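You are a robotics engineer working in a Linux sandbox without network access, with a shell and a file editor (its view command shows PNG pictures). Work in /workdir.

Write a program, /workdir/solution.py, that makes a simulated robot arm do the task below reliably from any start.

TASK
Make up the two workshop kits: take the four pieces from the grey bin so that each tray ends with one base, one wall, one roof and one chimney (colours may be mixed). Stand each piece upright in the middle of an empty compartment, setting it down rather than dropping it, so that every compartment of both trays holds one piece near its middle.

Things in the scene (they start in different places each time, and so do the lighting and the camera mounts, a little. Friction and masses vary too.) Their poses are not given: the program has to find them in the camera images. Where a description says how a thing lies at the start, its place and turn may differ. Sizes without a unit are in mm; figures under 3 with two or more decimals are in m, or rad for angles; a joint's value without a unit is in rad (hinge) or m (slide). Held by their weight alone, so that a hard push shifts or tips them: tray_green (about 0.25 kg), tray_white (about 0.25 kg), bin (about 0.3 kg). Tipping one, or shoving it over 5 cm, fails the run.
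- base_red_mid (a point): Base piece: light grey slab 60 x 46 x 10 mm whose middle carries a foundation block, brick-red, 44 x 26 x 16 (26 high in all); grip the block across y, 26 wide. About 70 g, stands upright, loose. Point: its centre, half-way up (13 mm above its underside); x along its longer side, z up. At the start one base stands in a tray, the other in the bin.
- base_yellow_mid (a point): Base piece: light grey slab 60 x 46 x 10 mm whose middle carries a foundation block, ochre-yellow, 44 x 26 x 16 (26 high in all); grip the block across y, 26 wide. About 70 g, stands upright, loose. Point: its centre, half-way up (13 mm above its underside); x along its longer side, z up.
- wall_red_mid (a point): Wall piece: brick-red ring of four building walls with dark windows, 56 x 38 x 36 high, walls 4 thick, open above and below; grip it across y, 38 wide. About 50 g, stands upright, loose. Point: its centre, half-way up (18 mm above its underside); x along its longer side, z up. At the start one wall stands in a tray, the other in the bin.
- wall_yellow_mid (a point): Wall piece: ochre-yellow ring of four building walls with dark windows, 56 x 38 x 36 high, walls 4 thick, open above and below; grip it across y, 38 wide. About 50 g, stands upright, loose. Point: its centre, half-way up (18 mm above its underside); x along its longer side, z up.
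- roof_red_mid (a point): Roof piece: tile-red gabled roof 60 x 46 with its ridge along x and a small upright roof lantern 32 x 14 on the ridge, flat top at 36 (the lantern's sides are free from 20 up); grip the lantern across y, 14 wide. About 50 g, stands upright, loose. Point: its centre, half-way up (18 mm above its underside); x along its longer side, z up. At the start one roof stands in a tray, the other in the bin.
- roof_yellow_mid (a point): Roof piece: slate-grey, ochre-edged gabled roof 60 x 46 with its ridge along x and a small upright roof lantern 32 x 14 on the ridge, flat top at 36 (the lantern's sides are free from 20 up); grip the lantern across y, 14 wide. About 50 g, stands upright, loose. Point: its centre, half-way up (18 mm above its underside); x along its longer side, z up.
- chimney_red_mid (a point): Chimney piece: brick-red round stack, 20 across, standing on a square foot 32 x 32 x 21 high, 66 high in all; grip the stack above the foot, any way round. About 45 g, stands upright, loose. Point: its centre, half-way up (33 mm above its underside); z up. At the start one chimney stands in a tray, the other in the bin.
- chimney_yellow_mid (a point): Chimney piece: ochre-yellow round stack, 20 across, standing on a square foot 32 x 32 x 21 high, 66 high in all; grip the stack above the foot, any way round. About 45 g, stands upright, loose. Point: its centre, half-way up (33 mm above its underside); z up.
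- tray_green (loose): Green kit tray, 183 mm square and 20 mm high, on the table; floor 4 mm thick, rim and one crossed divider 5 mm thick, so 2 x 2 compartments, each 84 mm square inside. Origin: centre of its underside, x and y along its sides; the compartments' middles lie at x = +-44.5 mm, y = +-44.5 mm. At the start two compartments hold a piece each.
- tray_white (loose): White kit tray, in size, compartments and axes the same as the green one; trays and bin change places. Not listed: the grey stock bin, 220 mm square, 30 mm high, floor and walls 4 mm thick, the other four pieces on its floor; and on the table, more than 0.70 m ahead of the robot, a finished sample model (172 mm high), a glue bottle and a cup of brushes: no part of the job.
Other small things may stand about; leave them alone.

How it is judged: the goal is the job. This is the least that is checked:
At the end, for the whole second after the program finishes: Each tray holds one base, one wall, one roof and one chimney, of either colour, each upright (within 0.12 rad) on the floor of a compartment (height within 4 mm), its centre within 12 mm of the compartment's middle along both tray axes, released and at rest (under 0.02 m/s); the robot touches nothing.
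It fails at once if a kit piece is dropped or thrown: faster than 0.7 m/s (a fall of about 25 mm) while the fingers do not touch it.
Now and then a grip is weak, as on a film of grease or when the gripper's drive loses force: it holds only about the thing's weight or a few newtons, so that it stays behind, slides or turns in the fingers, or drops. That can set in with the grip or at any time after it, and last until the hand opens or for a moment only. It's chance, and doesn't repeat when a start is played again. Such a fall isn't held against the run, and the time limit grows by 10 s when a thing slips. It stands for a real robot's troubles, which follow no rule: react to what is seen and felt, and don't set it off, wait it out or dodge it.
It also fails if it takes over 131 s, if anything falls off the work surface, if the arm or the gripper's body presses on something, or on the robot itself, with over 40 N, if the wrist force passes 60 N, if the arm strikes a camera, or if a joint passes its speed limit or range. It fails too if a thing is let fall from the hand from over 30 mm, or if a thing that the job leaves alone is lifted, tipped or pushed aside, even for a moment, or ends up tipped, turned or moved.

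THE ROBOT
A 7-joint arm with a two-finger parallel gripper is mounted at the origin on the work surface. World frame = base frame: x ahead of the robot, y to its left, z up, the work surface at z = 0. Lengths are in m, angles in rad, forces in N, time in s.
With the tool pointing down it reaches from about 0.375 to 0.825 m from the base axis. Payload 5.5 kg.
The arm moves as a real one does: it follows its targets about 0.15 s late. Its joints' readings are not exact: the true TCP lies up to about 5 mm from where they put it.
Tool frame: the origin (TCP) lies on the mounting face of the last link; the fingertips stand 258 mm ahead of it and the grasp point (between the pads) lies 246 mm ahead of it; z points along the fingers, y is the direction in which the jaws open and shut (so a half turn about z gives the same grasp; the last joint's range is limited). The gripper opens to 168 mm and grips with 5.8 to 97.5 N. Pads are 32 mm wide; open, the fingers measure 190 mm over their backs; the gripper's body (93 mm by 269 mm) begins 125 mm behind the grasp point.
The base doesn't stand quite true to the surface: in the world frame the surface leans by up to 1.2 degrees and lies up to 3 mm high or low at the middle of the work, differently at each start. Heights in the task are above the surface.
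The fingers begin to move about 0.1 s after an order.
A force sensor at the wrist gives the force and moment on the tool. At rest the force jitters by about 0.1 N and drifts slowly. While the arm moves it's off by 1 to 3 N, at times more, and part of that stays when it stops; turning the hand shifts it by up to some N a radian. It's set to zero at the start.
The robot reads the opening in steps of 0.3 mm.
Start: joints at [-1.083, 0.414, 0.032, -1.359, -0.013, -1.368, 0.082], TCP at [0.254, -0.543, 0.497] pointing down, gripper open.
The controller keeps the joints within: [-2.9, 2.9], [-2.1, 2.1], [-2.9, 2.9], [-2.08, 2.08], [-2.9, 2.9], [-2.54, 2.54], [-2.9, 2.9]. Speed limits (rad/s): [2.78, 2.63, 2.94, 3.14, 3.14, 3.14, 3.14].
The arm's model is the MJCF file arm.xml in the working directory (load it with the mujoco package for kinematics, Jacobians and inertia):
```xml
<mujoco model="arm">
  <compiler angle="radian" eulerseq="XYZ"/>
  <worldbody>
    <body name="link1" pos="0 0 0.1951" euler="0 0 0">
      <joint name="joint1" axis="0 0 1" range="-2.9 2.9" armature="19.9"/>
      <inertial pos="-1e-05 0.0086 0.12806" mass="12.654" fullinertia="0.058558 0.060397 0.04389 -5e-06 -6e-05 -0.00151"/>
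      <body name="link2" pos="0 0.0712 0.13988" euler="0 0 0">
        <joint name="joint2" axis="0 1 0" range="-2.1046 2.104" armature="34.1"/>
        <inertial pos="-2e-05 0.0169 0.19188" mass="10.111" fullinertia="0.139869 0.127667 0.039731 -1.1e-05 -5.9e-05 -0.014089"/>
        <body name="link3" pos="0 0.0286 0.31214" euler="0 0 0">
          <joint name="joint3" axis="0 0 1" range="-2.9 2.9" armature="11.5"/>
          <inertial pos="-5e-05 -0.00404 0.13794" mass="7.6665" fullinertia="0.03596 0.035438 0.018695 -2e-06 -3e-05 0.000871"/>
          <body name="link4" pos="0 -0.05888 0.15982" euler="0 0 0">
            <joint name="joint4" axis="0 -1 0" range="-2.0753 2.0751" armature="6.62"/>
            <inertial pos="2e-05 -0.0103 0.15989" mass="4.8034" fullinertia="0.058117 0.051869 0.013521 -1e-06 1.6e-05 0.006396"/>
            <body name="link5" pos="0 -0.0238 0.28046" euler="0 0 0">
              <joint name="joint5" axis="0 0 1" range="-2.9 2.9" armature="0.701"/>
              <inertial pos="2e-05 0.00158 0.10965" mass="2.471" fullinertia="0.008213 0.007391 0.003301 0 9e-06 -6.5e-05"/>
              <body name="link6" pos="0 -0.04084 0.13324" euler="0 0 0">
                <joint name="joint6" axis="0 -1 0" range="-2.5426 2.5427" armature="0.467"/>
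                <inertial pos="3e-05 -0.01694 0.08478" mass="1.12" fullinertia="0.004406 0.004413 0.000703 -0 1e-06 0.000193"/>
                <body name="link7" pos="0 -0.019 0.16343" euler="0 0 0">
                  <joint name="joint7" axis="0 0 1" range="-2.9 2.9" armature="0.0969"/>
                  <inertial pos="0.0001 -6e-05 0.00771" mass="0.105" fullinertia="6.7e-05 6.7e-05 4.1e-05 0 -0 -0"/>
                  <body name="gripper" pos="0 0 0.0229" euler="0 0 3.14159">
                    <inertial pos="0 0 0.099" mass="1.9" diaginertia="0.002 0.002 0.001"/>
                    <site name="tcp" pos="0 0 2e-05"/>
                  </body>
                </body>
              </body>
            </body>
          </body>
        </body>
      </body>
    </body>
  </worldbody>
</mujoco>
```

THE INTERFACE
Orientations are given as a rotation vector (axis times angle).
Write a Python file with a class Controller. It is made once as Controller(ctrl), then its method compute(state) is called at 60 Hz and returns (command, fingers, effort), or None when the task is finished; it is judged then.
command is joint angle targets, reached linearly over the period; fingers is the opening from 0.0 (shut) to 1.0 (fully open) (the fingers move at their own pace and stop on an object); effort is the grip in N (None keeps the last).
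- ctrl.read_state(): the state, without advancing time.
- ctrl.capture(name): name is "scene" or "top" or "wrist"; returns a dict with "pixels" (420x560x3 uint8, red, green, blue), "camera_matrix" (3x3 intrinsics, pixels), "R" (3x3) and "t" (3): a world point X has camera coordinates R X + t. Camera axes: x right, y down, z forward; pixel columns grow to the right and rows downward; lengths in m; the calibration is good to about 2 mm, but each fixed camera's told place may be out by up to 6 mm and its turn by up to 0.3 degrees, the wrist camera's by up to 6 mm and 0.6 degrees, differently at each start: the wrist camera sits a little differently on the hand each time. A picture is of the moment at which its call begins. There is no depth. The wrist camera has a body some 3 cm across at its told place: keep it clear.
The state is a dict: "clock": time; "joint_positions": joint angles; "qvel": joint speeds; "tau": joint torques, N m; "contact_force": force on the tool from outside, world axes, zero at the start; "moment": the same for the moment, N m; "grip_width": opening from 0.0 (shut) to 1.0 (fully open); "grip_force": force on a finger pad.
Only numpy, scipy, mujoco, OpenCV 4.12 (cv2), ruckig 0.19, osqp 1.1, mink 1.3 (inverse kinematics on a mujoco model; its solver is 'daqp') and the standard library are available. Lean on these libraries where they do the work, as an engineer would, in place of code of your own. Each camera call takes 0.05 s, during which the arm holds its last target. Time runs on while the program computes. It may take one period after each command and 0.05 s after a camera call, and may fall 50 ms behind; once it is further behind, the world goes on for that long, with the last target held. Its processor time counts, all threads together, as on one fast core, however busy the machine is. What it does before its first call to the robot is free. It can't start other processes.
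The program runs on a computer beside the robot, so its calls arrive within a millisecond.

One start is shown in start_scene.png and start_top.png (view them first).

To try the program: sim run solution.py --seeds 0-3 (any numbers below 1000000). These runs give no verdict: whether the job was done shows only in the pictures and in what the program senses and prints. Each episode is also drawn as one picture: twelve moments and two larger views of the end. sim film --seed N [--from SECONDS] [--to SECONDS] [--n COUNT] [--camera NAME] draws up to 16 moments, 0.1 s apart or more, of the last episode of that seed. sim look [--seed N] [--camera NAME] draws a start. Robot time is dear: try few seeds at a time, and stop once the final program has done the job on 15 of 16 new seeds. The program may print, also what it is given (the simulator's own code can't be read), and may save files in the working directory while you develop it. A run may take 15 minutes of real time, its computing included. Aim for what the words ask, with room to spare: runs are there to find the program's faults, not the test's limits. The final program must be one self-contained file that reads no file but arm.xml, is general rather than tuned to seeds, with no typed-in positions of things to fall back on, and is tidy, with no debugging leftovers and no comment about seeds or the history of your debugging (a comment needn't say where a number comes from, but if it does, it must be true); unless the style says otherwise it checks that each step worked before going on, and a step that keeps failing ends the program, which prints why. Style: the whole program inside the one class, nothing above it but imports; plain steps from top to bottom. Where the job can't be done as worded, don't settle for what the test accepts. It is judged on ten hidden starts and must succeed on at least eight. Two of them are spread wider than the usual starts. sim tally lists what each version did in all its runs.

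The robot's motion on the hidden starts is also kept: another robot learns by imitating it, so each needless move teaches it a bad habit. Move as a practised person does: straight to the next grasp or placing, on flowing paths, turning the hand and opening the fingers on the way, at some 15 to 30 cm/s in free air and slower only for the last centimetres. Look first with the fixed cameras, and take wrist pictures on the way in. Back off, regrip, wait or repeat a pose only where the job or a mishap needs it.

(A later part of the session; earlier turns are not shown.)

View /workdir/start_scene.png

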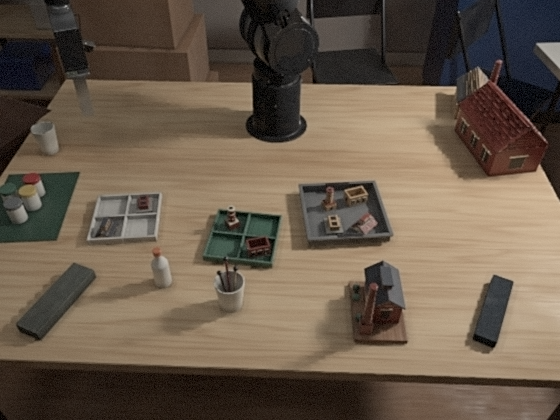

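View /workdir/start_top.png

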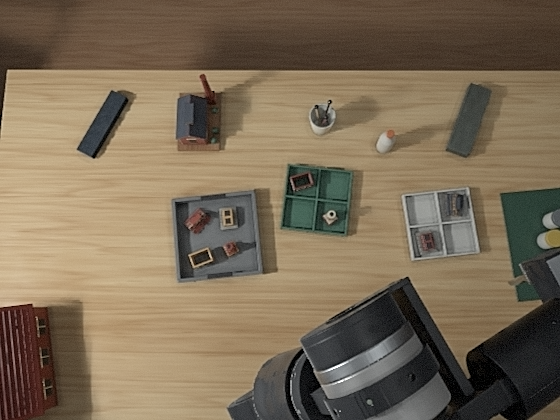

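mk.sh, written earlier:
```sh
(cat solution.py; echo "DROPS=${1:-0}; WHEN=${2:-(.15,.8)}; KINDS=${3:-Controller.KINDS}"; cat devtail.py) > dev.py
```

```bash
cd /workdir && wc -l solution.py && sed -n 1,470p solution.py
```

```bash
cd /workdir && sed -n 470,1000p solution.py
```

```bash
cd /workdir && cat mk.sh devtail.py ed.py; sim tally
```

```text
1043 solution.py
import itertools
from types import SimpleNamespace

import cv2
import mink
import mujoco
import numpy as np
import ruckig
from scipy import fft
from scipy.spatial.transform import Rotation


class Controller:
    """Makes up the two kits.

    The job is the generator `job`; each of its yields hands one control period to the arm.
    A hand pose is (x, y, z of the fingertips' middle, yaw, pitch about the jaw axis, roll).
    A piece's pose (origin: the middle of its underside) is kept in the frame of a tray or the bin.
    """

    KINDS = ("chimney", "wall", "roof", "base")
    # Each piece as stacked blocks, in mm: length, width, bottom, top.
    BLOCKS = dict(chimney=[(32, 32, 0, 21), (20, 20, 21, 66)],
                  wall=[(56, 38, 0, 36)],
                  roof=[(60, 46, 0, 7), (60, 32, 7, 13), (60, 20, 13, 19.5), (60, 6, 19.5, 24), (32, 14, 20, 36)],
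                  base=[(60, 46, 0, 10), (44, 26, 10, 26)])
    # Where a piece can be gripped: block, height in mm, jaw axis. The first is the usual grip.
    GRIPS = dict(chimney=[(1, 46, "any"), (0, 10, "y"), (0, 10, "x"), (0, 33, "z")],
                 wall=[(0, 24, "y"), (0, 24, "x"), (0, 14, "y"), (0, 14, "x"), (0, 18, "z")],
                 roof=[(4, 28, "y"), (4, 28, "x"), (0, 10, "x"), (0, 18, "z")],
                 base=[(1, 18, "y"), (1, 18, "x"), (0, 6, "y"), (0, 6, "x"), (0, 13, "z")])
    BOX = dict(green=(.0915, .020), white=(.0915, .020), bin=(.116, .030))  # half side, rim height
    FLOOR_RGB = dict(green=(52, 82, 62), white=(135, 133, 129), bin=(92, 91, 91), table=(165, 135, 100))
    FLOOR = .004
    CELLS = [np.array([x, y]) for x in (-.0445, .0445) for y in (-.0445, .0445)]
    CLUTTER_X = .70  # tall things stand beyond this line
    FULL_OPENING = .168
    EFFORT = 13.
    MAX_LEAN = np.radians(55)

    class Mishap(Exception):
        """A step went wrong; the piece has to be looked for and the step done again."""

    class Failure(Exception):
        """The job can't go on."""

    def __init__(self, ctrl):
        cv2.setNumThreads(1)
        spec = mujoco.MjSpec.from_file("arm.xml")
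        spec.body("gripper").add_site(name="tips", pos=[0, 0, .258])
        for joint, limit in zip(spec.joints, (2.9, 2.1, 2.9, 2.07, 2.9, 2.54, 2.9)):
            joint.range = [.03 - limit, limit - .03]
        model = spec.compile()
        self.commanded, self.measured, self.trial = (mink.Configuration(model) for _ in range(3))
        self.reach = mink.FrameTask("tips", "site", position_cost=10., orientation_cost=1.)
        self.posture = mink.PostureTask(model, cost=[0, 0, .3, 0, 0, 0, 0])
        self.limits = [mink.ConfigurationLimit(model, gain=.3)]
        self.pair = mujoco.MjData(mujoco.MjModel.from_xml_string(
            '<mujoco><worldbody><geom type="box" size="1 1 1"/><geom type="box" size="1 1 1"/></worldbody></mujoco>'))
        self.shapes = self.model_pieces()
        self.grasps = {kind: self.list_grasps(kind) for kind in self.KINDS}

        self.ctrl = ctrl
        self.sense()
        self.commanded.update(np.array(self.state["joint_positions"]))
        self.posture.set_target(self.commanded.q)
        self.goal, self.strokes, self.opening = self.hand.copy(), [], self.FULL_OPENING
        self.time, self.lead, self.clock = 0., 0., self.state["clock"]
        self.camera_fix, self.pad_support = np.eye(4), .5
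        self.boxes, self.pieces, self.load = {}, [], None
        self.steps = self.job()

    def compute(self, state):
        self.sense()
        try:
            if self.load and self.width < self.load.width - .004:
                self.steps.throw(self.Mishap("it slipped out of the fingers"))
            else:
                next(self.steps)
        except StopIteration:
            return None
        except self.Failure as why:
            print("Giving up:", why)
            return None
        return self.joint_targets(), self.opening / self.FULL_OPENING, self.EFFORT

    def log(self, *a):
        pass

    # ---------------------------------------------------------------- the job

    def job(self):
        self.calibrate_wrist_camera()
        views = [self.fixed_view("top"), self.fixed_view("scene")]
        frames = self.find_boxes(views)
        self.find_light(views[0], frames)
        yield from self.find_pieces(views, frames)
        self.share_out_compartments()

        while piece := self.next_piece():
            piece.tries += 1
            if piece.tries > 7:
                raise self.Failure(f"the {piece.kind} could not be put into its compartment")
            try:
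                yield from self.pick(piece)
                if self.load:
                    yield from self.place(piece)
            except self.Mishap as what:
                print(f"{self.clock:.1f} s, {piece.colour} {piece.kind}: {what}")
                yield from self.recover(piece)

        yield from self.wait(self.time_left() + .15)
        print("Both kits are made up.")

    def share_out_compartments(self):
        """Sends each bin piece to the tray that lacks its kind, far compartments first."""
        stock = self.boxes["bin"][:3, 3]
        for piece in self.pieces:
            if piece.home is None:
                tray = next(name for name in ("green", "white") if not any(
                    p.box == name and p.kind == piece.kind for p in self.pieces))
                free = [(tray, i) for i in range(4) if all(p.home != (tray, i) for p in self.pieces)]
                piece.home = max(free, key=lambda cell: np.linalg.norm(self.cell_pose(cell)[:3, 3] - stock))

    def next_piece(self):
        """First a piece already begun, then a tray piece just seen off its middle, then the bin's pieces."""
        todo = [piece for piece in self.pieces if not self.is_home(piece)]
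        return min(todo, default=None, key=lambda p: (p.last, p.tries == 0, p.box == "bin" or not p.checked, p.box != "bin"))

    def is_home(self, piece):
        return self.off_home(piece) < (.009 if piece.checked else .005)

    def off_home(self, piece):
        tray, cell = piece.home
        if piece.box != tray or not self.stands(piece):
            return np.inf
        return np.abs(piece.pose[:2, 3] - self.CELLS[cell]).max()

    def pick(self, piece):
        """Goes to the piece, looks on the way in and grips it, unless it turns out to be in place."""
        grasp = yield from self.plan_grasp(piece)
        if grasp.clearance < .001 and piece.box == "bin" and not piece.last:
            piece.last = True  # hemmed in: take its neighbours out first
            return
        self.travel(grasp.hand - np.r_[grasp.axis, 0, 0, 0] * grasp.hover)
        while self.pad_support < .85 and self.opening == self.FULL_OPENING and self.time_left() > 1.5:
            yield from self.wait(.5)  # the pads had a dark background; try against another
            self.calibrate_wrist_camera()
        self.opening = grasp.opening
        if self.stands(piece):
            for near in (.09, .015):
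                view = yield from self.look_on_the_way(self.world(piece)[:3, 3], near)
                self.refit_box(view, piece.box)
                if (yield from self.refit_piece(view, piece, .016)):
                    break
            else:
                raise self.Mishap("it is not where it was")
            if self.is_home(piece):
                return
            grasp = yield from self.plan_grasp(piece)
            self.opening = grasp.opening
        else:
            yield from self.wait(self.time_left() - .3)

        self.descend(grasp.hand, grasp.axis, .10 if self.stands(piece) and grasp.clearance > .0025 else .035)
        if (yield from self.feel(self.time_left() + .05, 7.)):
            raise self.Mishap("the fingers met something on the way down")
        yield from self.close_fingers()
        if abs(self.width - grasp.width) > .005:
            raise self.Mishap(f"the fingers closed to {self.width * 1000:.0f} mm, not {grasp.width * 1000:.0f}")
        held = np.linalg.inv(self.tool) @ self.world(piece)
        held[1, 3] = np.linalg.inv(grasp.pose)[1, 3]  # the jaws centre it
        self.load = SimpleNamespace(piece=piece, held=held, width=self.width)

    def place(self, piece):
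        """Carries the piece to its compartment, sets it down and checks how it stands.
        A piece that had fallen over is first stood up in the bin."""
        box, views, creep = piece.home[0], [], .011
        if -self.load.held[2, 2] < np.cos(.4):
            box, creep = "bin", .018
            target = yield from self.plan_righting(piece)
            self.travel(target + [0, 0, .04, 0, 0, 0])
            yield from self.wait(self.time_left() - .3)
        elif self.off_home(piece) < .03:
            target = self.plan_placing(piece, any_yaw=True)
            yield from self.wait(self.stroke([0, 0, .007, 0, 0, 0], .03) - .15)
        else:
            self.travel(self.plan_placing(piece) + [0, 0, .035, 0, 0, 0])
            for near in (.09, .015):
                views = [(yield from self.look_on_the_way(self.cell_pose(piece.home)[:3, 3], near))]
                if seen := self.refit_box(views[0], box):
                    break
            if not any(p.checked for p in self.pieces if p.box == box) and not seen:
                raise self.Failure(f"the {box} tray can't be made out from above")
            target = self.plan_placing(piece)

        # Come down briskly, then creep until the floor is felt. In a weak grip the piece slides up unfelt.
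        self.descend(target + [0, 0, .005, 0, 0, 0], np.array([0., 0., -1.]), .10)
        brisk = self.time_left()
        self.stroke([0, 0, -creep, 0, 0, 0], .014, delay=brisk - .2)
        touched = (yield from self.feel(brisk, 7.)) or (yield from self.feel(self.time_left() + .15, 3.5))
        self.log("touch", touched, (self.hand[2] - target[2]) * 1000)
        self.let_go(piece)
        yield from self.wait(.2)

        rise = self.stroke([0, 0, self.height_over(self.goal) + .01 - self.goal[2], 0, 0, 0], .18)
        look_at = self.time + rise - .38
        for view in views:
            yield from self.check_neighbours(view, piece)
        yield from self.wait(look_at - self.time)
        if box == "bin":
            yield from self.look_for(piece)
            return
        view = yield from self.wrist_view()
        self.refit_box(view, box)
        if not (yield from self.refit_piece(view, piece, .016)):
            raise self.Mishap("it does not stand where it was put")
        yield from self.check_neighbours(view, piece)

    def check_neighbours(self, view, piece):
        """Measures the tray's other pieces: some start too far from their compartment's middle."""
        for other in self.pieces:
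            if other.box == piece.box and other is not piece and not other.checked:
                yield from self.refit_piece(view, other, .012, visible=.7)

    def let_go(self, piece):
        """Opens the fingers a little and notes where the piece should now be."""
        self.put(piece, self.tool @ self.load.held)
        piece.last = False
        self.opening, self.load = self.width + .014, None

    def recover(self, piece):
        """Stops, backs away with open fingers, and finds the piece again."""
        self.halt()
        if self.load:
            width = self.load.width
            self.let_go(piece)
            self.opening = width + .018
        else:
            self.opening = max(self.opening, self.width + .014)
            yield from self.wait(.3)
        rise = max(self.height_over(self.goal) - self.goal[2], 0)
        self.stroke(np.r_[self.tool[:3, 2] / self.tool[2, 2] * rise, 0, 0, 0], .15)
        yield from self.wait(max(self.time_left(), .5))
        yield from self.look_for(piece)

    def look_for(self, piece):
        """Finds a piece near its last known place: from where the hand is if it plainly stands
        upright, else from two sides, and failing that from higher up."""
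        spot, yaw = self.centre(piece), self.goal[3]
        if np.abs(self.goal[4:]).max() < .2 and (yield from self.glance((yield from self.wrist_view()), piece)):
            return
        for height, span in ((.17, .09), (.27, .16)):
            views = []
            for side in (-1, 1):
                self.travel(np.r_[self.apply(self.frame(spot, yaw), np.array([-.085, .08 * side, 0]))[:2], height, yaw, 0, 0])
                yield from self.wait(self.time_left())
                views.append((yield from self.wrist_view()))
                if len(views) == 1 and (yield from self.glance(views[0], piece)):
                    return
            knocked = yield from self.find_knocked(views, piece)
            for other, view in itertools.product(self.pieces, views):
                if not any(other is p for p in [piece] + knocked):
                    self.mask(view, self.points(other, self.world(other)))
            if (yield from self.search(views, piece, span)):
                for other in knocked:
                    yield from self.search(views, other, .06)
                return
        raise self.Failure(f"the {piece.colour} {piece.kind} is lost")

    def glance(self, view, piece):
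        """True if the piece plainly stands upright near its last place and has knocked nothing over."""
        self.refit_box(view, piece.box)
        return (piece.pose[2, 2] > .75 and (yield from self.refit_piece(view, piece, .03, likeness=.57))
                and not (yield from self.find_knocked([view], piece)))

    def find_knocked(self, views, piece):
        """Measures what lies around a fallen piece anew; returns the pieces that are no longer as they were."""
        spot, knocked = self.centre(piece), []
        for name, view in itertools.product(self.BOX, views):
            if np.linalg.norm((self.boxes[name][:3, 3] - spot)[:2]) < .2:
                self.refit_box(view, name)
        for other in self.pieces:
            if other is not piece and np.linalg.norm((self.centre(other) - spot)[:2]) < .13:
                in_sight, k = max((self.compare(view, other, self.world(other))[1], k) for k, view in enumerate(views))
                if in_sight < .9:
                    other.checked = False
                elif not (self.stands(other) and (yield from self.refit_piece(views[k], other, .016))):
                    knocked.append(other)
        return knocked

    # ---------------------------------------------------------------- where the hand goes

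    def list_grasps(self, kind):
        """All ways to grip a piece, as poses of the hand in the piece's frame, each with a cost."""
        grasps = []
        for rank, (block, height, jaw) in enumerate(self.GRIPS[kind]):
            length, breadth = self.BLOCKS[kind][block][:2]
            width = dict(x=length, z=2 * height).get(jaw, breadth) / 1000
            centre = self.frame([0, 0, height / 1000], roll=np.pi / 2 * (jaw == "z"))
            yaws = dict(x=(90, 270), any=range(0, 360, 15)).get(jaw, (0, 180))
            for yaw, pitch in itertools.product(np.radians(yaws), np.radians(range(-180, 180, 15))):
                detour = 16 if jaw == "z" else 3 * abs(pitch) + 4 * (abs(pitch) > .4) + 5 * (abs(pitch) > 1.35)
                depths = (.004, -.001, -.006) if abs(np.sin(2 * pitch)) > .8 else (.004, -.001)
                for depth, gap in itertools.product(depths, (.009, .005)):
                    grasps.append(SimpleNamespace(
                        pose=centre @ self.hand_frame([0, 0, 0, yaw, pitch, 0]) @ self.frame([0, 0, depth]),
                        block=block, width=width, gap=gap,
                        cost=detour + 3 * (rank > 0) + 200 * (.004 - depth) + 100 * (.009 - gap)))
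        return grasps, np.array([g.pose for g in grasps]), np.array([g.cost for g in grasps])

    def plan_grasp(self, piece):
        """The cheapest grip that leaves the hand clear of everything, or else the least tight one."""
        grasps, poses, costs = self.grasps[piece.kind]
        pose = self.world(piece)
        if piece.kind == "chimney" and self.stands(piece):  # round, so the hand need not turn
            pose = self.frame(pose[:3, 3], self.goal[3])
        frames = pose @ poses
        lean = np.arccos(np.clip(-frames[:, 2, 2], -1, 1))
        usable = np.flatnonzero(lean < self.MAX_LEAN)
        hands = self.hand_pose(frames[usable])
        costs = costs[usable] + 2.5 * lean[usable] + 2 * np.abs(hands[:, 5]) + .5 * self.yaw_cost(hands)
        around, own = self.obstacles(piece), self.blocks(piece.kind, self.world(piece))

        best, best_clearance = None, -.006
        for count, k in enumerate(np.argsort(costs)[:1500]):
            grasp, frame = grasps[usable[k]], frames[usable[k]]
            clearance = self.hand_clearance(frame, grasp.width, grasp.gap, around + own[:grasp.block])
            if clearance > best_clearance + .0005 or clearance > .0025:
                if lean[usable[k]] < .2 or (yield from self.can_reach(hands[k])):
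                    reach_back = ((frame[:3, 3] - self.points(piece, self.world(piece))) @ frame[:3, 2]).max()
                    best_clearance = clearance
                    best = SimpleNamespace(hand=hands[k], axis=frame[:3, 2], hover=reach_back + .025,
                                           pose=grasp.pose, width=grasp.width, opening=grasp.width + 2 * grasp.gap,
                                           clearance=clearance)
                    self.log("grasp", count, grasp.block, grasp.width, grasp.gap, clearance * 1000, hands[k])
            if best_clearance > .0025:
                break
            if count % 10 == 9:
                yield
        if best is None:
            raise self.Failure(f"the {piece.colour} {piece.kind} lies where the fingers can't get round it")
        return best

    def upright_pitch(self):
        """The hand's pitch at which the held piece is upright."""
        return np.arctan2(-self.load.held[0, 2], -self.load.held[2, 2])

    def plan_placing(self, piece, any_yaw=False):
        """The hand pose that stands the held piece in the middle of its compartment, square to the tray."""
        cell = self.cell_pose(piece.home)
        if any_yaw or piece.kind == "chimney":
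            yaws = self.goal[3] + np.pi / 12 * np.arange(-12, 13) * (not any_yaw)
        else:
            yaws = self.yaw_of(cell) + np.pi / 2 * np.arange(-3, 4)
        hands = np.array([[*cell[:3, 3], yaw, self.upright_pitch(), 0] for yaw in yaws])
        hand = hands[self.yaw_cost(hands).argmin()]
        hand[:3] -= self.hand_frame(hand)[:3, :3] @ self.load.held[:3, 3]
        return hand

    def plan_righting(self, piece):
        """A hand pose that sets the held piece down in the bin: upright if the hand can lean far
        enough, or else on its side, pointing so that the next grip can stand it up."""
        pitch = self.upright_pitch()
        if abs(self.load.held[1, 2]) > .7:  # held end to end
            pitch = self.goal[4]
        elif abs(pitch) > self.MAX_LEAN + (.4 if piece.kind == "chimney" else .65):
            pitch -= np.copysign(np.pi / 2, pitch)
        pitch = np.clip(pitch, -self.MAX_LEAN, self.MAX_LEAN)
        stock, around, options = self.boxes["bin"], self.obstacles(piece), []
        others = [self.centre(p) for p in self.pieces if p is not piece]
        for x, y in itertools.product(np.linspace(-.06, .06, 7), repeat=2):
            spot = (stock @ [x, y, self.FLOOR, 1])[:3]
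            bearing = np.arctan2(spot[1], spot[0])
            for yaw in bearing + np.radians(range(-135, 136, 15)):
                hand = np.r_[spot, yaw, pitch, 0]
                frame = self.hand_frame(hand)
                pose = frame @ self.load.held
                hand[:3] += spot - self.footing(piece, pose)
                lean = pose[:3, 2] if pose[2, 2] < .5 else -frame[:3, 2]  # best sideways, towards the table's middle
                ends = spot + np.outer([-.015, .03] if pose[2, 2] < .5 else [0], lean)
                room = min(.106 - np.abs((ends - stock[:3, 3]) @ stock[:3, :2]).max(),
                           np.linalg.norm((ends[:, None] - others)[..., :2], axis=2).min() - .03)
                cost = 2 * abs(lean[:2] @ spot[:2]) + 2 * abs(spot[1] + .35 * lean[1]) + .2 * abs(yaw - self.goal[3])
                options.append((cost - 60 * room, hand))
            yield
        for _, hand in sorted(options, key=lambda option: option[0]):
            frame = self.hand_frame(hand + [0, 0, .006, 0, 0, 0])
            if (self.distance(self.blocks(piece.kind, frame @ self.load.held), around) > 0
                    and self.hand_clearance(frame, self.width, .007, around) > .003 and (yield from self.can_reach(hand))):
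                self.log("righting", hand, self.upright_pitch())
                return hand
        raise self.Failure(f"there is no room to stand the {piece.kind} up")

    def yaw_cost(self, hands):
        """Turning costs a little; nearing the last joint's stop or overhanging the tall things costs more."""
        yaw, bearing = hands[:, 3], np.arctan2(hands[:, 1], hands[:, 0])
        overhang = hands[:, 0] + .135 * np.abs(np.sin(yaw)) + .047 * np.abs(np.cos(yaw)) - self.CLUTTER_X - .03
        return np.abs(yaw - self.goal[3]) + np.clip(40 * overhang, 0, 2) + 20 * np.clip(np.abs(yaw - bearing) - 2.4, 0, None)

    def height_over(self, pose):
        """The fingertip height that clears the rims and the pieces on the straight way to a hand pose."""
        path = np.linspace(self.goal[:2], pose[:2], 30)
        leaning = max(np.abs(pose[4:]).max(), np.abs(self.goal[4:]).max()) > .2
        top = max(box[2, 3] + .030 for box in self.boxes.values())
        for piece in self.pieces:
            if not (self.load and piece is self.load.piece):
                points = self.points(piece, self.world(piece))
                if leaning or np.linalg.norm(path - self.centre(piece)[:2], axis=1).min() < .08:
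                    top = max(top, points[:, 2].max())
        if not self.load:
            return top + .035
        hang = max(hand[2] - self.points(self.load.piece, self.hand_frame(hand) @ self.load.held)[:, 2].min()
                   for hand in np.linspace(self.goal, pose, 3))
        return top + .020 + max(hang, .014)

    def obstacles(self, piece):
        """The floors, rims and other pieces, as (pose, half size) blocks."""
        blocks = [(self.boxes[piece.box] @ self.frame([0, 0, -.05]), [.5, .5, .05])]
        for name, (half, rim) in self.BOX.items():
            box, thick = self.boxes[name], .005 if name == "bin" else .0025
            blocks.append((box, [half, half, self.FLOOR]))
            for turn, y in itertools.product((0, np.pi / 2), (thick - half, half - thick, 0)[:2 + (name != "bin")]):
                blocks.append((box @ self.frame([0, 0, 0], turn) @ self.frame([0, y, 0]), [half, thick, rim]))
        for other in self.pieces:
            if other is not piece:
                blocks += self.blocks(other.kind, self.world(other))
        return blocks

    def blocks(self, kind, pose):
        return [(pose @ self.frame([0, 0, (low + high) / 2000]), np.array([length, width, high - low]) / 2000)
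                for length, width, low, high in self.BLOCKS[kind]]

    def hand_clearance(self, frame, width, gap, obstacles):
        """The least distance from the blocks to the gripper, whose fingers sweep from `gap` off the piece onto it."""
        body = frame @ self.frame([0, 0, -.1975]), [.0465, .135, .0605]
        parts = [body, (frame @ self.frame([.086, -.021, -.239]), [.025] * 3)]
        for side, (thick, half_x, z, half_z) in itertools.product((-1, 1), ((.011, .016, -.025, .025), (.02, .02, -.095, .045))):
            half_y = (gap + thick - .001) / 2
            parts.append((frame @ self.frame([0, side * (width / 2 + .001 + half_y), z]), [half_x, half_y, half_z]))
        clutter = self.frame([self.CLUTTER_X + .22, 0, 0]), [.2, .6, .135]
        return min(self.distance([body], [clutter]), self.distance(parts, obstacles))

    def distance(self, these, those):
        data, model, least = self.pair, self.pair.model, .01
        for pose, half in these:
            data.geom_xpos[0], data.geom_xmat[0], model.geom_size[0] = pose[:3, 3], pose[:3, :3].ravel(), half
            for pose, half in those:
                data.geom_xpos[1], data.geom_xmat[1], model.geom_size[1] = pose[:3, 3], pose[:3, :3].ravel(), half
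                least = min(least, mujoco.mj_geomDistance(model, data, 0, 1, .01, None))
        return least

    def can_reach(self, hand):
        self.trial.update(self.commanded.q)
        for pose in np.linspace(self.goal, hand, 6)[[1, 2, 3, 4, 5, 5]]:
            self.solve_ik(self.trial, pose)
        error = np.linalg.norm(self.reach.compute_error(self.trial))
        yield
        return error < .06

    # ---------------------------------------------------------------- motion

    def travel(self, pose):
        """Up, across and down to a hand pose, each part blending into the next."""
        cruise = max(self.height_over(pose), pose[2])
        if cruise > self.goal[2] + .002:
            self.stroke([0, 0, cruise - self.goal[2], 0, 0, 0], .22)
        start = max(self.time_left() - .34, 0)
        duration = self.stroke((pose - self.goal) * [1, 1, 0, 1, 1, 1], .28, delay=start)
        if self.goal[2] > cruise + .06:
```

```text
        if self.goal[2] > cruise + .06:
            sink = self.goal[2] - cruise - .02
            self.stroke([0, 0, -sink, 0, 0, 0], sink / max(.5 * duration, .7), delay=start + .35 * duration)
        self.stroke([0, 0, pose[2] - self.goal[2], 0, 0, 0], .12, delay=start + duration - .36)

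    def descend(self, pose, axis, speed):
        """Takes up sideways what the last picture showed, then comes along the axis onto the pose."""
        along = np.r_[axis * (axis @ (pose - self.goal)[:3]), 0, 0, 0]
        self.stroke(pose - self.goal - along, .15)
        self.stroke(along, speed, delay=self.time_left() - .25)

    def stroke(self, delta, speed, delay=0.):
        """Adds one jerk-limited straight move on top of those under way; returns its duration."""
        delta = np.array(delta, float)
        length = max(np.linalg.norm(delta[:3]), .2 * abs(delta[3]), .45 * np.linalg.norm(delta[4:]), 1e-4)
        wish, profile = ruckig.InputParameter(1), ruckig.Trajectory(1)
        wish.current_position, wish.target_position = [0.], [1.]
        wish.max_velocity, wish.max_acceleration, wish.max_jerk = [speed / length], [.8 / length], [6. / length]
        ruckig.Ruckig(1).calculate(wish, profile)
        self.strokes.append(SimpleNamespace(start=self.time + max(delay, 0), delta=delta, profile=profile))
        self.goal = self.goal + delta
        return profile.duration

    def halt(self):
        self.goal, self.strokes = self.hand_target(self.time), []

    def time_left(self):
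        return max([0.] + [s.start + s.profile.duration - self.time for s in self.strokes])

    def hand_target(self, time):
        pose = self.goal.copy()
        for s in self.strokes:
            pose -= s.delta * (1 - s.profile.at_time(min(max(time - s.start, 0), s.profile.duration))[0][0])
        return pose

    def joint_targets(self):
        clock = self.ctrl.read_state()["clock"]
        self.time, self.clock = self.time + min(clock - self.clock, .07), clock
        self.strokes = [s for s in self.strokes if s.start + s.profile.duration > self.time]
        self.solve_ik(self.commanded, self.hand_target(self.time + self.lead))
        return self.commanded.q

    def solve_ik(self, arm, hand):
        self.reach.set_target(mink.SE3.from_matrix(self.hand_frame(hand)))
        for _ in range(2):
            arm.integrate_inplace(mink.solve_ik(arm, [self.reach, self.posture], 1., "daqp", .02, limits=self.limits), 1.)

    def sense(self):
        self.state = self.ctrl.read_state()
        self.measured.update(np.array(self.state["joint_positions"]))
        self.tool = self.measured.get_transform_frame_to_world("tips", "site").as_matrix()
        self.hand = self.hand_pose(self.tool[None])[0]
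        self.width = self.state["grip_width"] * self.FULL_OPENING

    def wait(self, seconds):
        end = self.time + seconds
        while self.time < end:
            yield

    def feel(self, seconds, threshold):
        """Lets the motion run, but halts it and returns True when something pushes the hand up."""
        end, forces = self.time + seconds, []
        while self.time < end:
            forces.append(self.state["contact_force"][2])
            if forces[-1] - np.median(forces[-20:]) > threshold:
                self.halt()
                self.goal[:3] = self.hand[:3]
                return True
            yield
        return False

    def close_fingers(self):
        self.opening = 0.
        end, widths = self.time + 1.5, []
        yield from self.wait(.2)
        while self.time < end and (len(widths) < 4 or np.ptp(widths[-4:]) > .0004):
            widths.append(self.width)
            yield

    # ---------------------------------------------------------------- pictures

    def make_view(self, shot, fix=np.eye(4)):
        """A picture with its projection, its viewpoint and a mask of the pixels the robot leaves free."""
        extrinsic = fix @ np.vstack([np.c_[shot["R"], shot["t"]], [0, 0, 0, 1]])
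        rgb = shot["pixels"].astype(np.float32)
        return SimpleNamespace(rgb=rgb, smooth=cv2.GaussianBlur(rgb, (0, 0), .5), free=np.ones(rgb.shape[:2], np.float32),
                               P=shot["camera_matrix"] @ extrinsic[:3], eye=np.linalg.inv(extrinsic)[:, 3])

    def fixed_view(self, name):
        shot = self.ctrl.capture(name)
        view, links = self.make_view(shot), self.measured.data.xpos[2:]
        for point in np.linspace(links[:-1], links[1:], 6).reshape(-1, 3):
            radius = .12 * shot["camera_matrix"][0, 0] / (view.P[2] @ np.r_[point, 1])
            cv2.circle(view.free, np.rint(self.project(view.P, point)).astype(int).tolist(), int(radius), 0, -1)
        return view

    def wrist_view(self):
        self.lead = .025  # the arm holds its target while the picture is taken
        yield
        self.lead = 0.
        view = self.make_view(self.ctrl.capture("wrist"), self.camera_fix)
        view.free[305:] = 0  # the gripper's body
        for side in (-1, 1):
            finger = itertools.product((-.018, .018), side * (self.width / 2 + np.array([-.002, .016])), (-.14, .002))
            self.mask(view, self.apply(self.tool, np.array(list(finger))))
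        if self.load:
            self.mask(view, self.points(self.load.piece, self.tool @ self.load.held))
        return view

    def mask(self, view, points):
        cv2.fillConvexPoly(view.free, cv2.convexHull(np.rint(self.project(view.P, points)).astype(np.int32)), 0)

    def look_on_the_way(self, point, near):
        """A wrist picture as soon as the hand is near its goal and the point lies ahead of the fingers."""
        while self.time_left() > 0:
            distance = np.linalg.norm((self.hand - self.goal)[:2])
            ahead = self.tool[:3, 0] @ (point - self.tool[:3, 3])
            if distance < near and np.abs(self.hand - self.goal)[3:].max() < .5 and (ahead > -.01 or distance < .015):
                break
            yield
        return (yield from self.wrist_view())

    def calibrate_wrist_camera(self):
        """Corrects the camera's told mounting by fitting the edges of the two finger pads."""
        shot = self.ctrl.capture("wrist")
        tool = np.c_[shot["R"], shot["t"]] @ self.tool
        edges = []
        for side in (-1, 1):
            corners = [tool @ [x, side * (self.width / 2 + y), z, 1] for x, y, z in (
                (.0145, 0, -.0015), (-.0145, 0, -.0015), (-.0145, 0, -.046), (-.0145, .003, -.046), (.0145, .003, -.046))]
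            edges += [corners[k:k + 2][::side] for k in (0, 1, 3)]
        view = self.make_view(dict(shot, R=np.eye(3), t=np.zeros(3)))
        fix, support = self.fit_edges(view, [view.rgb @ np.float32([3, -2, 0])] * 5, np.eye(4), edges, [.004] * 3 + [.005] * 3, 12)
        self.log("calib", fix[:3, 3], support)
        if support > self.pad_support:
            self.camera_fix, self.pad_support = fix, support

    # ---------------------------------------------------------------- finding the trays and the bin

    def find_boxes(self, views):
        """Finds three squares that are not wood. Returns each one's pose as every view sees it."""
        res, corner, shape = .005, np.array([.15, -.70]), (150, 280)
        maps, weight = 0, 1e-3
        for view in views:
            rgb, free = self.rectify(view, self.frame([*corner, .015]), res, shape)
            wood = np.median(rgb.reshape(-1, 3), axis=0)
            total = rgb.sum(axis=2) + 20
            warmth = (rgb[..., 0] - rgb[..., 2]) / total * (wood.sum() + 20) / (wood[0] - wood[2])
            light = total / wood.sum()
            plain = np.clip((.7 - warmth) * 4, 0, 1)
            green = np.clip(((rgb[..., 1] - rgb[..., 0]) / total - .02) * 30, 0, 1)
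            maps = maps + free * np.array([plain + green,
                                           plain * (1 + (1 - green) * np.clip(3 * light - 1.8, -1, 2)),
                                           plain * (1 + (1 - green) * np.clip(8 * light - 2, 0, 1))])
            weight = weight + free
        maps = (maps / weight).astype(np.float32)

        y, x = np.mgrid[-36:37, -36:37] * res
        frames = {}
        for name, likeness in zip(self.BOX, maps):
            half, best = self.BOX[name][0], (-np.inf,)
            for yaw in np.radians(np.arange(-45, 45, 5)):
                out = np.maximum(abs(x * np.cos(yaw) + y * np.sin(yaw)), abs(y * np.cos(yaw) - x * np.sin(yaw))) - half
                inside, ring = (out < 0) * (1 + 2 * (out > -.012)), (out > 0) & (out < .016)
                kernel = (inside / inside.sum() - ring / ring.sum()).astype(np.float32)
                _, score, _, spot = cv2.minMaxLoc(cv2.filter2D(likeness, -1, kernel))
                best = max(best, (score, spot, yaw))
            score, spot, yaw = best
            if score < .5:
                raise self.Failure(f"the {name} container is not in sight")
            for other in maps:
                cv2.circle(other, spot, int(half / res), 0, -1)
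            rough = self.frame([*corner + res * np.array(spot), 0], yaw)
            fits = [self.fit_box(view, name, rough, [.02, .02, .001, .001, .001, .1], 7) for view in views]
            frames[name] = [pose for pose, _ in fits]
            self.boxes[name] = frames[name][0] if fits[0][1] > .6 else frames[name][1]
            self.log("box", name, score, [f[1] for f in fits], self.boxes[name][:3, 3])
        return frames

    def find_light(self, view, frames):
        """Which way the main light lies, and how strong it is, from the shadows beside the containers."""
        sides = np.array([[1, 0, 0], [0, 1, 0], [-1, 0, 0], [0, -1, 0]])
        towards = []
        for name, (half, rim) in self.BOX.items():
            pose = frames[name][0]
            points = sides[:, None] * (half + rim / 3) + np.roll(sides, 1, axis=0)[:, None] * np.linspace(-.05, .05, 9)[:, None]
            red = cv2.remap(view.smooth, np.float32(self.project(view.P @ pose, points)), None, cv2.INTER_LINEAR)[..., 0]
            towards.append(pose[:3, :3] @ (np.log(np.median(red, axis=1) + 1) @ sides))
        self.light = np.median(towards, axis=0)

    def refit_box(self, view, name):
        pose, support = self.fit_box(view, name, self.boxes[name], [.02, .02, .01, .008, .008, .05], 22)
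        self.log("refit", name, (pose - self.boxes[name])[:3, 3], pose[:3, 3], np.degrees(pose[:2, 2]), support)
        if support > .6:
            self.boxes[name] = pose
        return support > .6

    def fit_box(self, view, name, pose, sigma, reach):
        """Fits the outline of a tray or the bin against the warmer wood around it."""
        half, rim = self.BOX[name]
        eye = (np.linalg.inv(pose) @ view.eye)[:2]
        corners = np.array([[1, 1], [-1, 1], [-1, -1], [1, -1]])
        edges = []
        for a, b in zip(corners, np.roll(corners, -1, axis=0)):
            side, z = max((half, rim), (min(half, .110), 0),
                          key=lambda edge: (edge[0] - eye @ (a + b) / 2) / (view.eye[2] - edge[1]))
            edges.append([[*a * side, z], [*b * side, z]])
        warmth = view.rgb[..., 0] - view.rgb[..., 2]
        hue = 140 * warmth / (cv2.GaussianBlur(view.rgb[..., 0], (0, 0), 1.2) + 15)  # blind to shadows
        return self.fit_edges(view, [hue] * 2 + [warmth] * 3, pose, edges, sigma, reach)

    def fit_edges(self, view, images, pose, edges, sigma, reach):
        """Moves a pose until its straight edges lie on steps in the image (brighter to their right).
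        Returns the pose and the share of the edge points in sight that found such a step."""
        edges, prior = np.array(edges), 1 / np.square(sigma)
        points = np.linspace(edges[:, 0], edges[:, 1], 28, axis=1)[:, 2:-2].reshape(-1, 3)
        tangents = np.repeat(edges[:, 1] - edges[:, 0], 24, axis=0) * .01
        rows, x = np.arange(len(points)), np.zeros(6)

        def moved(x):
            step = self.frame(x[:3])
            step[:3, :3] = cv2.Rodrigues(x[3:])[0]
            return pose @ step

        for window, image in zip((reach, 5, 3, 2, 2), images):
            uv = self.project(view.P @ moved(x), points)
            along = self.project(view.P @ moved(x), points + tangents) - uv
            along /= np.linalg.norm(along, axis=1, keepdims=True)
            normal = along[:, ::-1] * [-1, 1]
            offsets = np.arange(-window - 1.5, window + 1.6, .5)
            grid = uv[:, None] + offsets[:, None] * normal[:, None]
            profile = sum(cv2.remap(image, np.float32(grid + k * along[:, None]), None, cv2.INTER_LINEAR)
                          for k in (-1, 0, 1)) / 3
            free = cv2.erode(cv2.remap(view.free, np.float32(grid), None, cv2.INTER_NEAREST), np.ones((1, 7)))
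            steps, offsets = np.maximum(profile[:, 6:] - profile[:, :-6], 0) * free[:, 3:-3], offsets[3:-3]
            if window == reach:  # first the best shift and growth of the whole outline
                moves = np.mgrid[-reach:reach + 1:2, -reach:reach + 1:2, -4:5].reshape(3, -1).T
                outwards = ((uv - uv.mean(axis=0)) * normal).sum(axis=1)
                errors = moves @ np.c_[normal, outwards / np.abs(outwards).max()].T
                columns = np.clip(np.rint(2 * (errors + reach)).astype(int), 0, len(offsets) - 1)
                votes = cv2.dilate(np.minimum(steps / 25, 1), np.ones((1, 5)))[rows, columns]
                best = np.argmax(votes.sum(axis=1) - .02 * np.linalg.norm(moves, axis=1))
                error, strength = errors[best], votes[best] * (votes[best] > .3)
            else:
                peak = np.clip((steps * np.exp(-.5 * (offsets / window) ** 2)).argmax(axis=1), 2, len(offsets) - 3)
                around = peak[:, None] + np.arange(-2, 3)
                error = np.average(offsets[around], axis=1, weights=steps[rows[:, None], around] ** 2 + 1e-6)
                strength = np.clip(steps[rows, peak] / 6 - .7, 0, 1)
            jacobian = np.stack([((self.project(view.P @ moved(x + h), points) - uv) * normal).sum(axis=1) / 1e-4
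                                 for h in np.eye(6) * 1e-4], axis=1)
            dx = np.zeros(6)
            for scale in (3, 1.5, .7, .5):
                weighted = jacobian.T * strength / (1 + ((error - jacobian @ dx) / scale) ** 2) ** 2
                dx = np.linalg.solve(weighted @ jacobian + np.diag(prior), weighted @ error - prior * x)
            x += dx
        found = np.sum(strength * (abs(error - jacobian @ dx) < 1))
        return moved(x), found / max(free.min(axis=1).sum(), .4 * len(points))

    # ---------------------------------------------------------------- finding the pieces

    def find_pieces(self, views, frames):
        """Scores every shape all over each container, then takes the best whole arrangement:
        one piece of each kind in the bin, the other of each kind in a tray, two to a tray."""
        options = [(key, self.frame([0, 0, 0], yaw)) for key in self.shapes
                   for yaw in np.radians(range(0, 90, 30) if key[0] == "chimney" else range(0, 180, 18))]
< truncated lines 266-292 >
...apart")
        for a, b in zip(self.pieces[:4], self.pieces[4:]):
            a.colour, b.colour = ("red", "yellow") if a.redness > b.redness else ("yellow", "red")

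    def refit_piece(self, view, piece, span, visible=.3, likeness=.47):
        """Finds an upright piece within `span` of its place in a wrist picture. False if it isn't seen."""
        box, floor = self.boxes[piece.box], self.floor_under(self.centre(piece))
        pose = self.frame([*piece.pose[:2, 3], 0 if floor == "table" else self.FLOOR], self.yaw_of(piece.pose))
        if self.compare(view, piece, box @ pose)[1] < visible:
            return False
        half_turn = 45 if piece.kind == "chimney" else 90
        for turns, span, res in ((range(-half_turn, half_turn, 15), span, .002), (range(-8, 9, 4), .003, .001)):
            options = [((piece.kind, piece.colour), self.frame([0, 0, 0], yaw)) for yaw in np.radians(turns)]
            scores = yield from self.match(view, box @ pose, floor, options, span, res)
            pose = pose @ self.peak(scores, options, res)
        fit, seen = self.compare(view, piece, box @ pose)
        self.log("piece", piece.kind, piece.colour, piece.box, (pose - piece.pose)[:2, 3] * 1000, pose[:2, 3] * 1000, "fit", fit, "seen", seen)
        if fit > likeness:
            piece.pose, piece.checked = pose, True
        return fit > likeness

    def search(self, views, piece, span):
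        """Finds a piece in any attitude near its last place: tries attitudes all round, improves the best few."""
        ground, expected_up = self.boxes[piece.box], self.world(piece)[:3, 2]
        frame = ground @ self.frame([*self.apply(np.linalg.inv(ground), self.centre(piece))[:2], self.FLOOR])
        options, period = [], 90 if piece.kind == "chimney" else 180
        for tilt in np.linspace(0, np.pi, 9):
            level = np.sin(tilt) < .1
            for roll, yaw in itertools.product([0] if level else range(0, period, 30), range(0, period if level else 360, 20)):
                pose = self.frame([0, 0, 0], np.radians(yaw), tilt) @ self.frame([0, 0, 0], np.radians(roll))
                pose[:3, 3] = -self.footing(piece, pose)
                options.append(((piece.kind, piece.colour), pose))
            yield
        scores = 0
        for view in views:
            scores += yield from self.match(view, frame, self.floor_under(frame[:3, 3]), options, span, .003)

        poses = []
        for k in np.argsort(-scores.max(axis=(1, 2)))[:150]:
            pose = frame @ self.peak(scores[k:k + 1], options[k:k + 1], .003)
            if all(other[:3, 2] @ pose[:3, 2] < .85 or abs(other[:3, 0] @ pose[:3, 0]) < .7
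                   or np.linalg.norm((other - pose)[:3, 3]) > .025 for other in poses):
                poses.append(pose)
        for count, steps, res in ((10, (12, 12, 8), .002), (4, (8, 8, 5, 5, 3, 3), .00125)):
            found = []
            for pose in poses[:count]:
                fit, pose = yield from self.improve(views, piece, pose, steps, res)
                found.append((fit + .015 * pose[:3, 2] @ expected_up, pose))  # a wall looks much the same upside down
            found.sort(key=lambda entry: -entry[0])
            poses = [pose for _, pose in found]
        fit, pose = found[0]
        self.log("search", piece.kind, piece.colour, [(round(f, 2), round(np.degrees(np.arccos(p[2, 2])))) for f, p in found], pose[:3, 3], pose[:3, 2])
        self.found = found
        if fit < .38:
            return False

        for view in views:
            self.mask(view, self.points(piece, pose))
        self.put(piece, pose)
        points = self.points(piece, piece.pose)
        lowest = points[points[:, 2].argmin()]
        over_floor = lowest[2] - self.FLOOR * (self.floor_under(self.apply(self.boxes[piece.box], lowest)) != "table")
        if over_floor < .005:
            piece.pose[2, 3] -= over_floor
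        piece.checked = True
        return True

    def improve(self, views, piece, pose, steps, res):
        """Climbs to a better pose by small turns (degrees) and shifts. Returns the fit and the pose."""
        for step in steps:
            centre = self.apply(pose, np.array([0, 0, self.BLOCKS[piece.kind][-1][3] / 2000]))
            frame = self.frame(centre - [0, 0, .028])
            moves = [self.frame([0, 0, .028 + lift * step / 2000]) for lift in (0, -1, 1, 0, 0, 0, 0, 0, 0)]
            for move, turn in zip(moves[3:], np.vstack([np.eye(3), -np.eye(3)])):
                move[:3, :3] = cv2.Rodrigues(np.radians(step) * turn)[0]
            options = [((piece.kind, piece.colour), move @ self.frame(-centre) @ pose) for move in moves]
            scores = 0
            for view in views:
                scores += yield from self.match(view, frame, self.floor_under(centre), options, 3 * res, res)
            pose = frame @ self.peak(scores, options, res)
        return np.mean([self.compare(view, piece, pose)[0] for view in views]), pose

    def peak(self, scores, options, res):
        """The best option's pose, moved by its best shift."""
        k, row, column = np.unravel_index(scores.argmax(), scores.shape)
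        middle = scores.shape[1] // 2
        return self.frame([(column - middle) * res, (row - middle) * res, 0]) @ options[k][1]

    def match(self, view, frame, floor, options, span, res):
        """For each (shape, pose) option, how well it fits the picture at every shift within
        +-span of the frame's origin. Drawings and picture are compared on a level plane."""
        half, shifts = int(.05 / res), round(span / res)
        n = fft.next_fast_len(2 * (half + shifts) + 1, real=True)
        seen, free = self.observe(view, frame, res, half + shifts, n)
        seen, scores = fft.rfft2(seen * free), []
        eye, light = (np.linalg.inv(frame) @ view.eye)[:3], self.light @ frame[:3, :3]
        for count, (key, pose) in enumerate(options):
            drawn, _ = self.draw(key, pose, eye, light, res, half, floor)
            overlap = fft.irfft2((seen * fft.rfft2(drawn, (n, n)).conj()).sum(axis=0), (n, n))
            scores.append(overlap[:2 * shifts + 1, :2 * shifts + 1] / np.linalg.norm(drawn))
            if count % 8 == 7:
                yield
        return np.array(scores)

    def compare(self, view, piece, pose):
        """The correlation between the picture and the piece drawn at a world pose, and the share in sight."""
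        centre, res, half = self.points(piece, pose).mean(axis=0), .00125, 40
        frame = self.frame(centre - [0, 0, .028])
        seen, free = self.observe(view, frame, res, half, 2 * half + 1)
        drawn, outline = self.draw((piece.kind, piece.colour), np.linalg.inv(frame) @ pose,
                                   view.eye[:3] - frame[:3, 3], self.light, res, half, self.floor_under(centre))
        window = free * cv2.dilate(outline, np.ones((7, 7)))
        seen, drawn = seen * window, drawn * window
        fit = np.vdot(seen, drawn) / (np.linalg.norm(seen) * np.linalg.norm(drawn) + 1e-6)
        return fit, (free * outline).sum() / outline.sum()

    def observe(self, view, frame, res, half, size):
        """The picture's features and mask on the plane 28 mm over a frame, whose origin falls on pixel `half`."""
        rgb, free = self.rectify(view, frame @ self.frame([-half * res, -half * res, .028]), res, (size, size))
        seen = self.features(rgb, res)
        seen[:3] -= np.median(seen[:3, ::2, ::2].reshape(3, -1), axis=1)[:, None, None]
        return seen, free

    def draw(self, key, pose, eye, light, res, half, floor):
        """The features and outline of a piece seen from `eye`, on the same plane as `observe`."""
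        shape, size, floor = self.shapes[key], 2 * half + 1, self.FLOOR_RGB[floor]
        points, normals = self.apply(pose, shape.points), shape.normals @ pose[:3, :3].T
        xy = eye[:2] + (points[:, :2] - eye[:2]) * (eye[2] - .028) / (eye[2] - points[:, 2:])
        pixels = np.rint(((xy / res + half) * 3 + 1) * 16).astype(np.int32)
        shading = (.65 + .35 * normals[:, 2:]) * np.exp(normals @ light[:, None])
        colours = np.where(shape.colours > 0, shape.colours * shading, np.multiply(floor, .45)).tolist()
        faces = np.flatnonzero(((eye - points[shape.starts[:-1]]) * normals).sum(axis=1) > 0)
        if key[0] != "wall" and (eye - pose[:3, 3]) @ pose[:3, 2] < 0:  # from below, the upper parts are behind
            faces = sorted(faces, key=lambda k: -shape.points[shape.starts[k]:shape.starts[k + 1], 2].max())
        image = cv2.merge([np.full((3 * size, 3 * size), c, np.uint8) for c in floor])
        for k in faces:
            cv2.fillConvexPoly(image, pixels[shape.starts[k]:shape.starts[k + 1]], colours[k], cv2.LINE_8, 4)
        image = np.float32(cv2.resize(image, (size, size), interpolation=cv2.INTER_AREA))
        drawn = self.features(cv2.GaussianBlur(image, (0, 0), .6), res)
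        outline = cv2.fillConvexPoly(np.zeros((size, size), np.float32), cv2.convexHull(pixels // 3), 1, cv2.LINE_8, 4)
        return drawn - drawn[:, :1, :1], outline

    @staticmethod
    def rectify(view, corner, res, shape):
        """The picture and its mask, resampled on the x-y plane of a frame."""
        homography = view.P @ corner @ np.array([[res, 0, 0], [0, res, 0], [0, 0, 0], [0, 0, 1]])
        flags = cv2.WARP_INVERSE_MAP | cv2.INTER_LINEAR
        return (cv2.warpPerspective(view.smooth, homography, shape, flags=flags, borderMode=cv2.BORDER_REPLICATE),
                cv2.warpPerspective(view.free, homography, shape, flags=flags))

    @staticmethod
    def features(rgb, res):
        """Local contrast in lightness and two hues, and the direction of edges."""
        colour = cv2.transform(cv2.log(rgb + 25), np.float32([[.3, .3, .3], [1.2, -1.2, 0], [.55, .85, -1.4]]))
        window = 2 * round(.012 / res) + 1
        contrast = colour - cv2.transform(cv2.blur(colour, (window, window)), np.diag([1, .6, .6]))
        gx, gy = cv2.Sobel(colour, -1, 1, 0, scale=.25), cv2.Sobel(colour, -1, 0, 1, scale=.25)
        xx, yy, xy = (cv2.transform(g, np.ones((1, 3))) for g in (gx * gx, gy * gy, gx * gy))
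        gain = .35 / (xx + yy + .08 ** 2)
        return np.stack([*cv2.split(contrast), cv2.blur((xx - yy) * gain, (3, 3)), cv2.blur(2 * xy * gain, (3, 3))])

    @staticmethod
    def model_pieces():
        """The eight pieces as coloured faces (mm), listed from the bottom up."""
        red, ochre, cream, dark, slab = (135, 72, 63), (180, 142, 92), (168, 160, 136), (66, 63, 62), (132, 130, 118)
        shade = (0, 0, 0)  # drawn as the floor in shadow

        def rect(a, b, x=0):
            return np.array([[a, b], [-a, b], [-a, -b], [a, -b]]) / 2 + [x, 0]

        def disc(diameter):
            return np.array([[np.cos(a), np.sin(a)] for a in np.arange(12) * np.pi / 6]) * diameter / 2

        def lid(outline, z, colour):
            return [([[*p, z] for p in outline], colour)]

        def sides(outline, low, high, colour):
            return [([[*a, low], [*b, low], [*b, high], [*a, high]], colour)
                    for a, b in zip(outline, np.roll(outline, -1, axis=0))]

        def prism(outline, low, high, colour, top=None):
            return lid(outline[::-1], low, colour) + sides(outline, low, high, colour) + lid(outline, high, top or colour)

        faces = {}
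        for name, paint, trim, tile, cap, ridge in (("red", red, cream, (112, 58, 50), (145, 78, 68), (125, 85, 68)),
                                                    ("yellow", ochre, red, (56, 57, 63), (80, 83, 93), (92, 78, 60))):
            faces["base", name] = (prism(rect(59, 45), 0, 10, slab) + prism(rect(44, 26), 10, 26, paint)
                                   + lid(rect(15, 16, 10), 26, dark) + lid(rect(15, 16, -10), 26, dark))
            outer, inner = rect(56, 38), rect(48, 30)
            wall = lid(inner, 0, shade) + lid(inner[::-1], 36, shade) + sides(inner[::-1], 0, 36, paint)
            wall += sides(outer, 0, 36, paint) + sides(outer, 0, 3, slab)[::2]
            for low, high, colour in ((9, 24, dark), (24, 27, cream)):
                wall += sides(rect(56, 11), low, high, colour)[1::2]
                for x in (-17, 0, 17):
                    wall += sides(rect(9, 38, x), low, high, colour)[::2]
            for k in range(4):
                rim = [outer[k - 1], outer[k], inner[k], inner[k - 1]]
                wall += lid(rim, 36, paint) + lid(rim[::-1], 0, paint)
            faces["wall", name] = wall
            roof, slope = prism(rect(60, 46), 0, 3, tile), np.linspace([23, 3], [0, 24], 12)
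            for turn in ([1, 1, 1], [-1, -1, 1]):
                roof.append((np.array([[30, -23, 3], [30, 23, 3], [30, 0, 24]]) * turn, ridge))
                for k, (a, b) in enumerate(zip(slope, slope[1:])):
                    roof.append((np.array([[30, *a], [-30, *a], [-30, *b], [30, *b]]) * turn,
                                 np.multiply(ridge if k > 7 else tile, 1 + .15 * (-1) ** k)))
            faces["roof", name] = roof + prism(rect(33, 15), 20, 36, ridge, cap)
            faces["chimney", name] = (prism(rect(32, 32), 0, 21, paint) + lid(rect(28, 28), 21, trim)
                                      + sides(rect(32, 32), 19, 21, trim) + sides(disc(20), 21, 61, paint)
                                      + sides(disc(20), 31, 33, trim) + sides(disc(20), 47, 49, trim)
                                      + prism(disc(22), 61, 66, trim) + lid(disc(12), 66, dark))

        shapes = {}
        for key, listed in faces.items():
            polygons = [np.array(polygon) / 1000 for polygon, _ in listed]
            normals = np.array([np.cross(p[1] - p[0], p[2] - p[1]) for p in polygons])
            shapes[key] = SimpleNamespace(points=np.vstack(polygons), starts=np.cumsum([0] + [len(p) for p in polygons]),
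                                          normals=normals / np.linalg.norm(normals, axis=1, keepdims=True),
                                          colours=np.array([colour for _, colour in listed], float))
        return shapes

    # ---------------------------------------------------------------- geometry

    def world(self, piece):
        return self.boxes[piece.box] @ piece.pose

    def put(self, piece, pose):
        """Notes a piece's world pose in the frame of the nearest container."""
        piece.box = min(self.boxes, key=lambda name: np.linalg.norm((self.boxes[name] - pose)[:2, 3]) - self.BOX[name][0])
        piece.pose, piece.checked = np.linalg.inv(self.boxes[piece.box]) @ pose, False

    def stands(self, piece):
        return piece.pose[2, 2] > np.cos(.1) and piece.pose[2, 3] < .011

    def points(self, piece, pose):
        return self.apply(pose, self.shapes[piece.kind, piece.colour].points)

    def footing(self, piece, pose):
        """The point under the middle of a piece, level with its lowest corner."""
        points = self.points(piece, pose)
        return np.r_[(points.min(axis=0) + points.max(axis=0))[:2] / 2, points[:, 2].min()]
```

```text
(cat solution.py; echo "DROPS=${1:-0}; WHEN=${2:-(.15,.8)}; KINDS=${3:-Controller.KINDS}"; cat devtail.py) > dev.py

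import pickle, time as _t
np.set_printoptions(precision=4,suppress=True,linewidth=200)
Base=Controller
class Spy:
    def __init__(s,c): s.c=c; s.pics=[]
    def read_state(s): return s.c.read_state()
    def capture(s,n):
        st=s.c.read_state(); d=s.c.capture(n); s.pics.append(dict(d,name=n,state=st)); return d
class Controller(Base):
    def __init__(s,c):
        s.spy=Spy(c); s.rec=[]; s.lines=[]; s.searches=[]; s.drop_at=1e9; s.victims=list(np.random.default_rng().permutation(KINDS)[:DROPS]); super().__init__(s.spy)
    def log(s,*a):
        s.lines.append('%.2f '%s.state['clock']+' '.join(('%.2f'%x if isinstance(x,(float,np.floating)) else str(x)) for x in a))
        s.lines[-1]=s.lines[-1].replace('np.float32','').replace('np.float64','')
    def recover(s,p):
        s.log('MISHAP',p.kind); yield from super().recover(p)
    def search(s,views,piece,span):
        spot=s.centre(piece)
        import copy
        s.searches.append(copy.deepcopy(dict(views=[dict(pix=v.rgb.astype(np.uint8),free=v.free.astype(np.uint8),P=v.P,eye=v.eye) for v in views],piece=piece,spot=spot,span=span,boxes=s.boxes,pieces=s.pieces,t=s.clock,light=s.light)))
        r=yield from super().search(views,piece,span)
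        s.searches[-1]['result']=s.world(piece) if r else None
        return r
    def travel(s,pose):
        super().travel(pose)
        if s.load and s.load.piece.tries==1 and s.load.piece.kind in s.victims:
            s.drop_at=s.time+s.time_left()*np.random.default_rng().uniform(*WHEN)
    def compute(s,st):
        try: r=super().compute(st)
        except Exception:
            import traceback; traceback.print_exc(file=__import__('sys').stdout); r=None
        if r and s.load and s.drop_at<s.time<s.drop_at+.12: r=(r[0],(s.load.width+.004)/.168,r[2]); s.log('INJECT')
        s.rec.append((st,s.hand.copy(),s.hand_target(s.time),s.opening,s.commanded.q))
        if r is None:
            for n in('top','wrist'): s.spy.capture(n)
            tag='%06d'%np.random.default_rng().integers(1000000); print('tag',tag,[(float(round(s.off_home(p)*1000,1))) for p in s.pieces])
            pickle.dump(dict(pics=s.spy.pics,rec=s.rec,lines=s.lines,searches=s.searches,boxes=s.boxes,pieces=s.pieces,fix=s.camera_fix),open('/workdir/data/run_%s.pkl'%tag,'wb'))
            open('/workdir/data/run_%s.txt'%tag,'w').write('\n'.join(s.lines)+'\n')
        return r
def edit(*pairs):
    s=open('/workdir/solution.py').read()
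    for a,b in zip(pairs[::2],pairs[1::2]):
        assert s.count(a)==1,(s.count(a),a)
        s=s.replace(a,b)
    open('/workdir/solution.py','w').write(s)
def block(a,b,new):
    s=open('/workdir/solution.py').read();i=s.index(a);j=s.index(b,i)
    open('/workdir/solution.py','w').write(s[:i]+new+s[j:])
version 1, grab.py: 12 runs, on seeds 0-11; peak wrist force 0 N, highest fall 0 mm, largest shift of a thing to be left alone 0 mm
version 2, survey.py: 4 runs, on seeds 0-3; peak wrist force 3 N, highest fall 0 mm, largest shift of a thing to be left alone 0 mm
version 3, grab.py: 20 runs, on seeds 12-31; peak wrist force 0 N, highest fall 0 mm, largest shift of a thing to be left alone 0 mm
version 4, dev.py: 2 runs, on seeds 0-1; peak wrist force 31 N, highest fall 0 mm, largest shift of a thing to be left alone 0 mm
version 5, dev.py: 4 runs, on seeds 2-5; peak wrist force 19 N, highest fall 54 mm, largest shift of a thing to be left alone 0 mm
version 6, dev.py: 4 runs, on seeds 6-9; peak wrist force 25 N, highest fall 74 mm, largest shift of a thing to be left alone 0 mm
version 7, dev.py: 8 runs, on seeds 10-17; peak wrist force 30 N, highest fall 0 mm, largest shift of a thing to be left alone 0 mm
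version 8, dev.py: 6 runs, on seeds 18-23; peak wrist force 28 N, highest fall 65 mm, largest shift of a thing to be left alone 5 mm
The program as it stands hasn't run.
```

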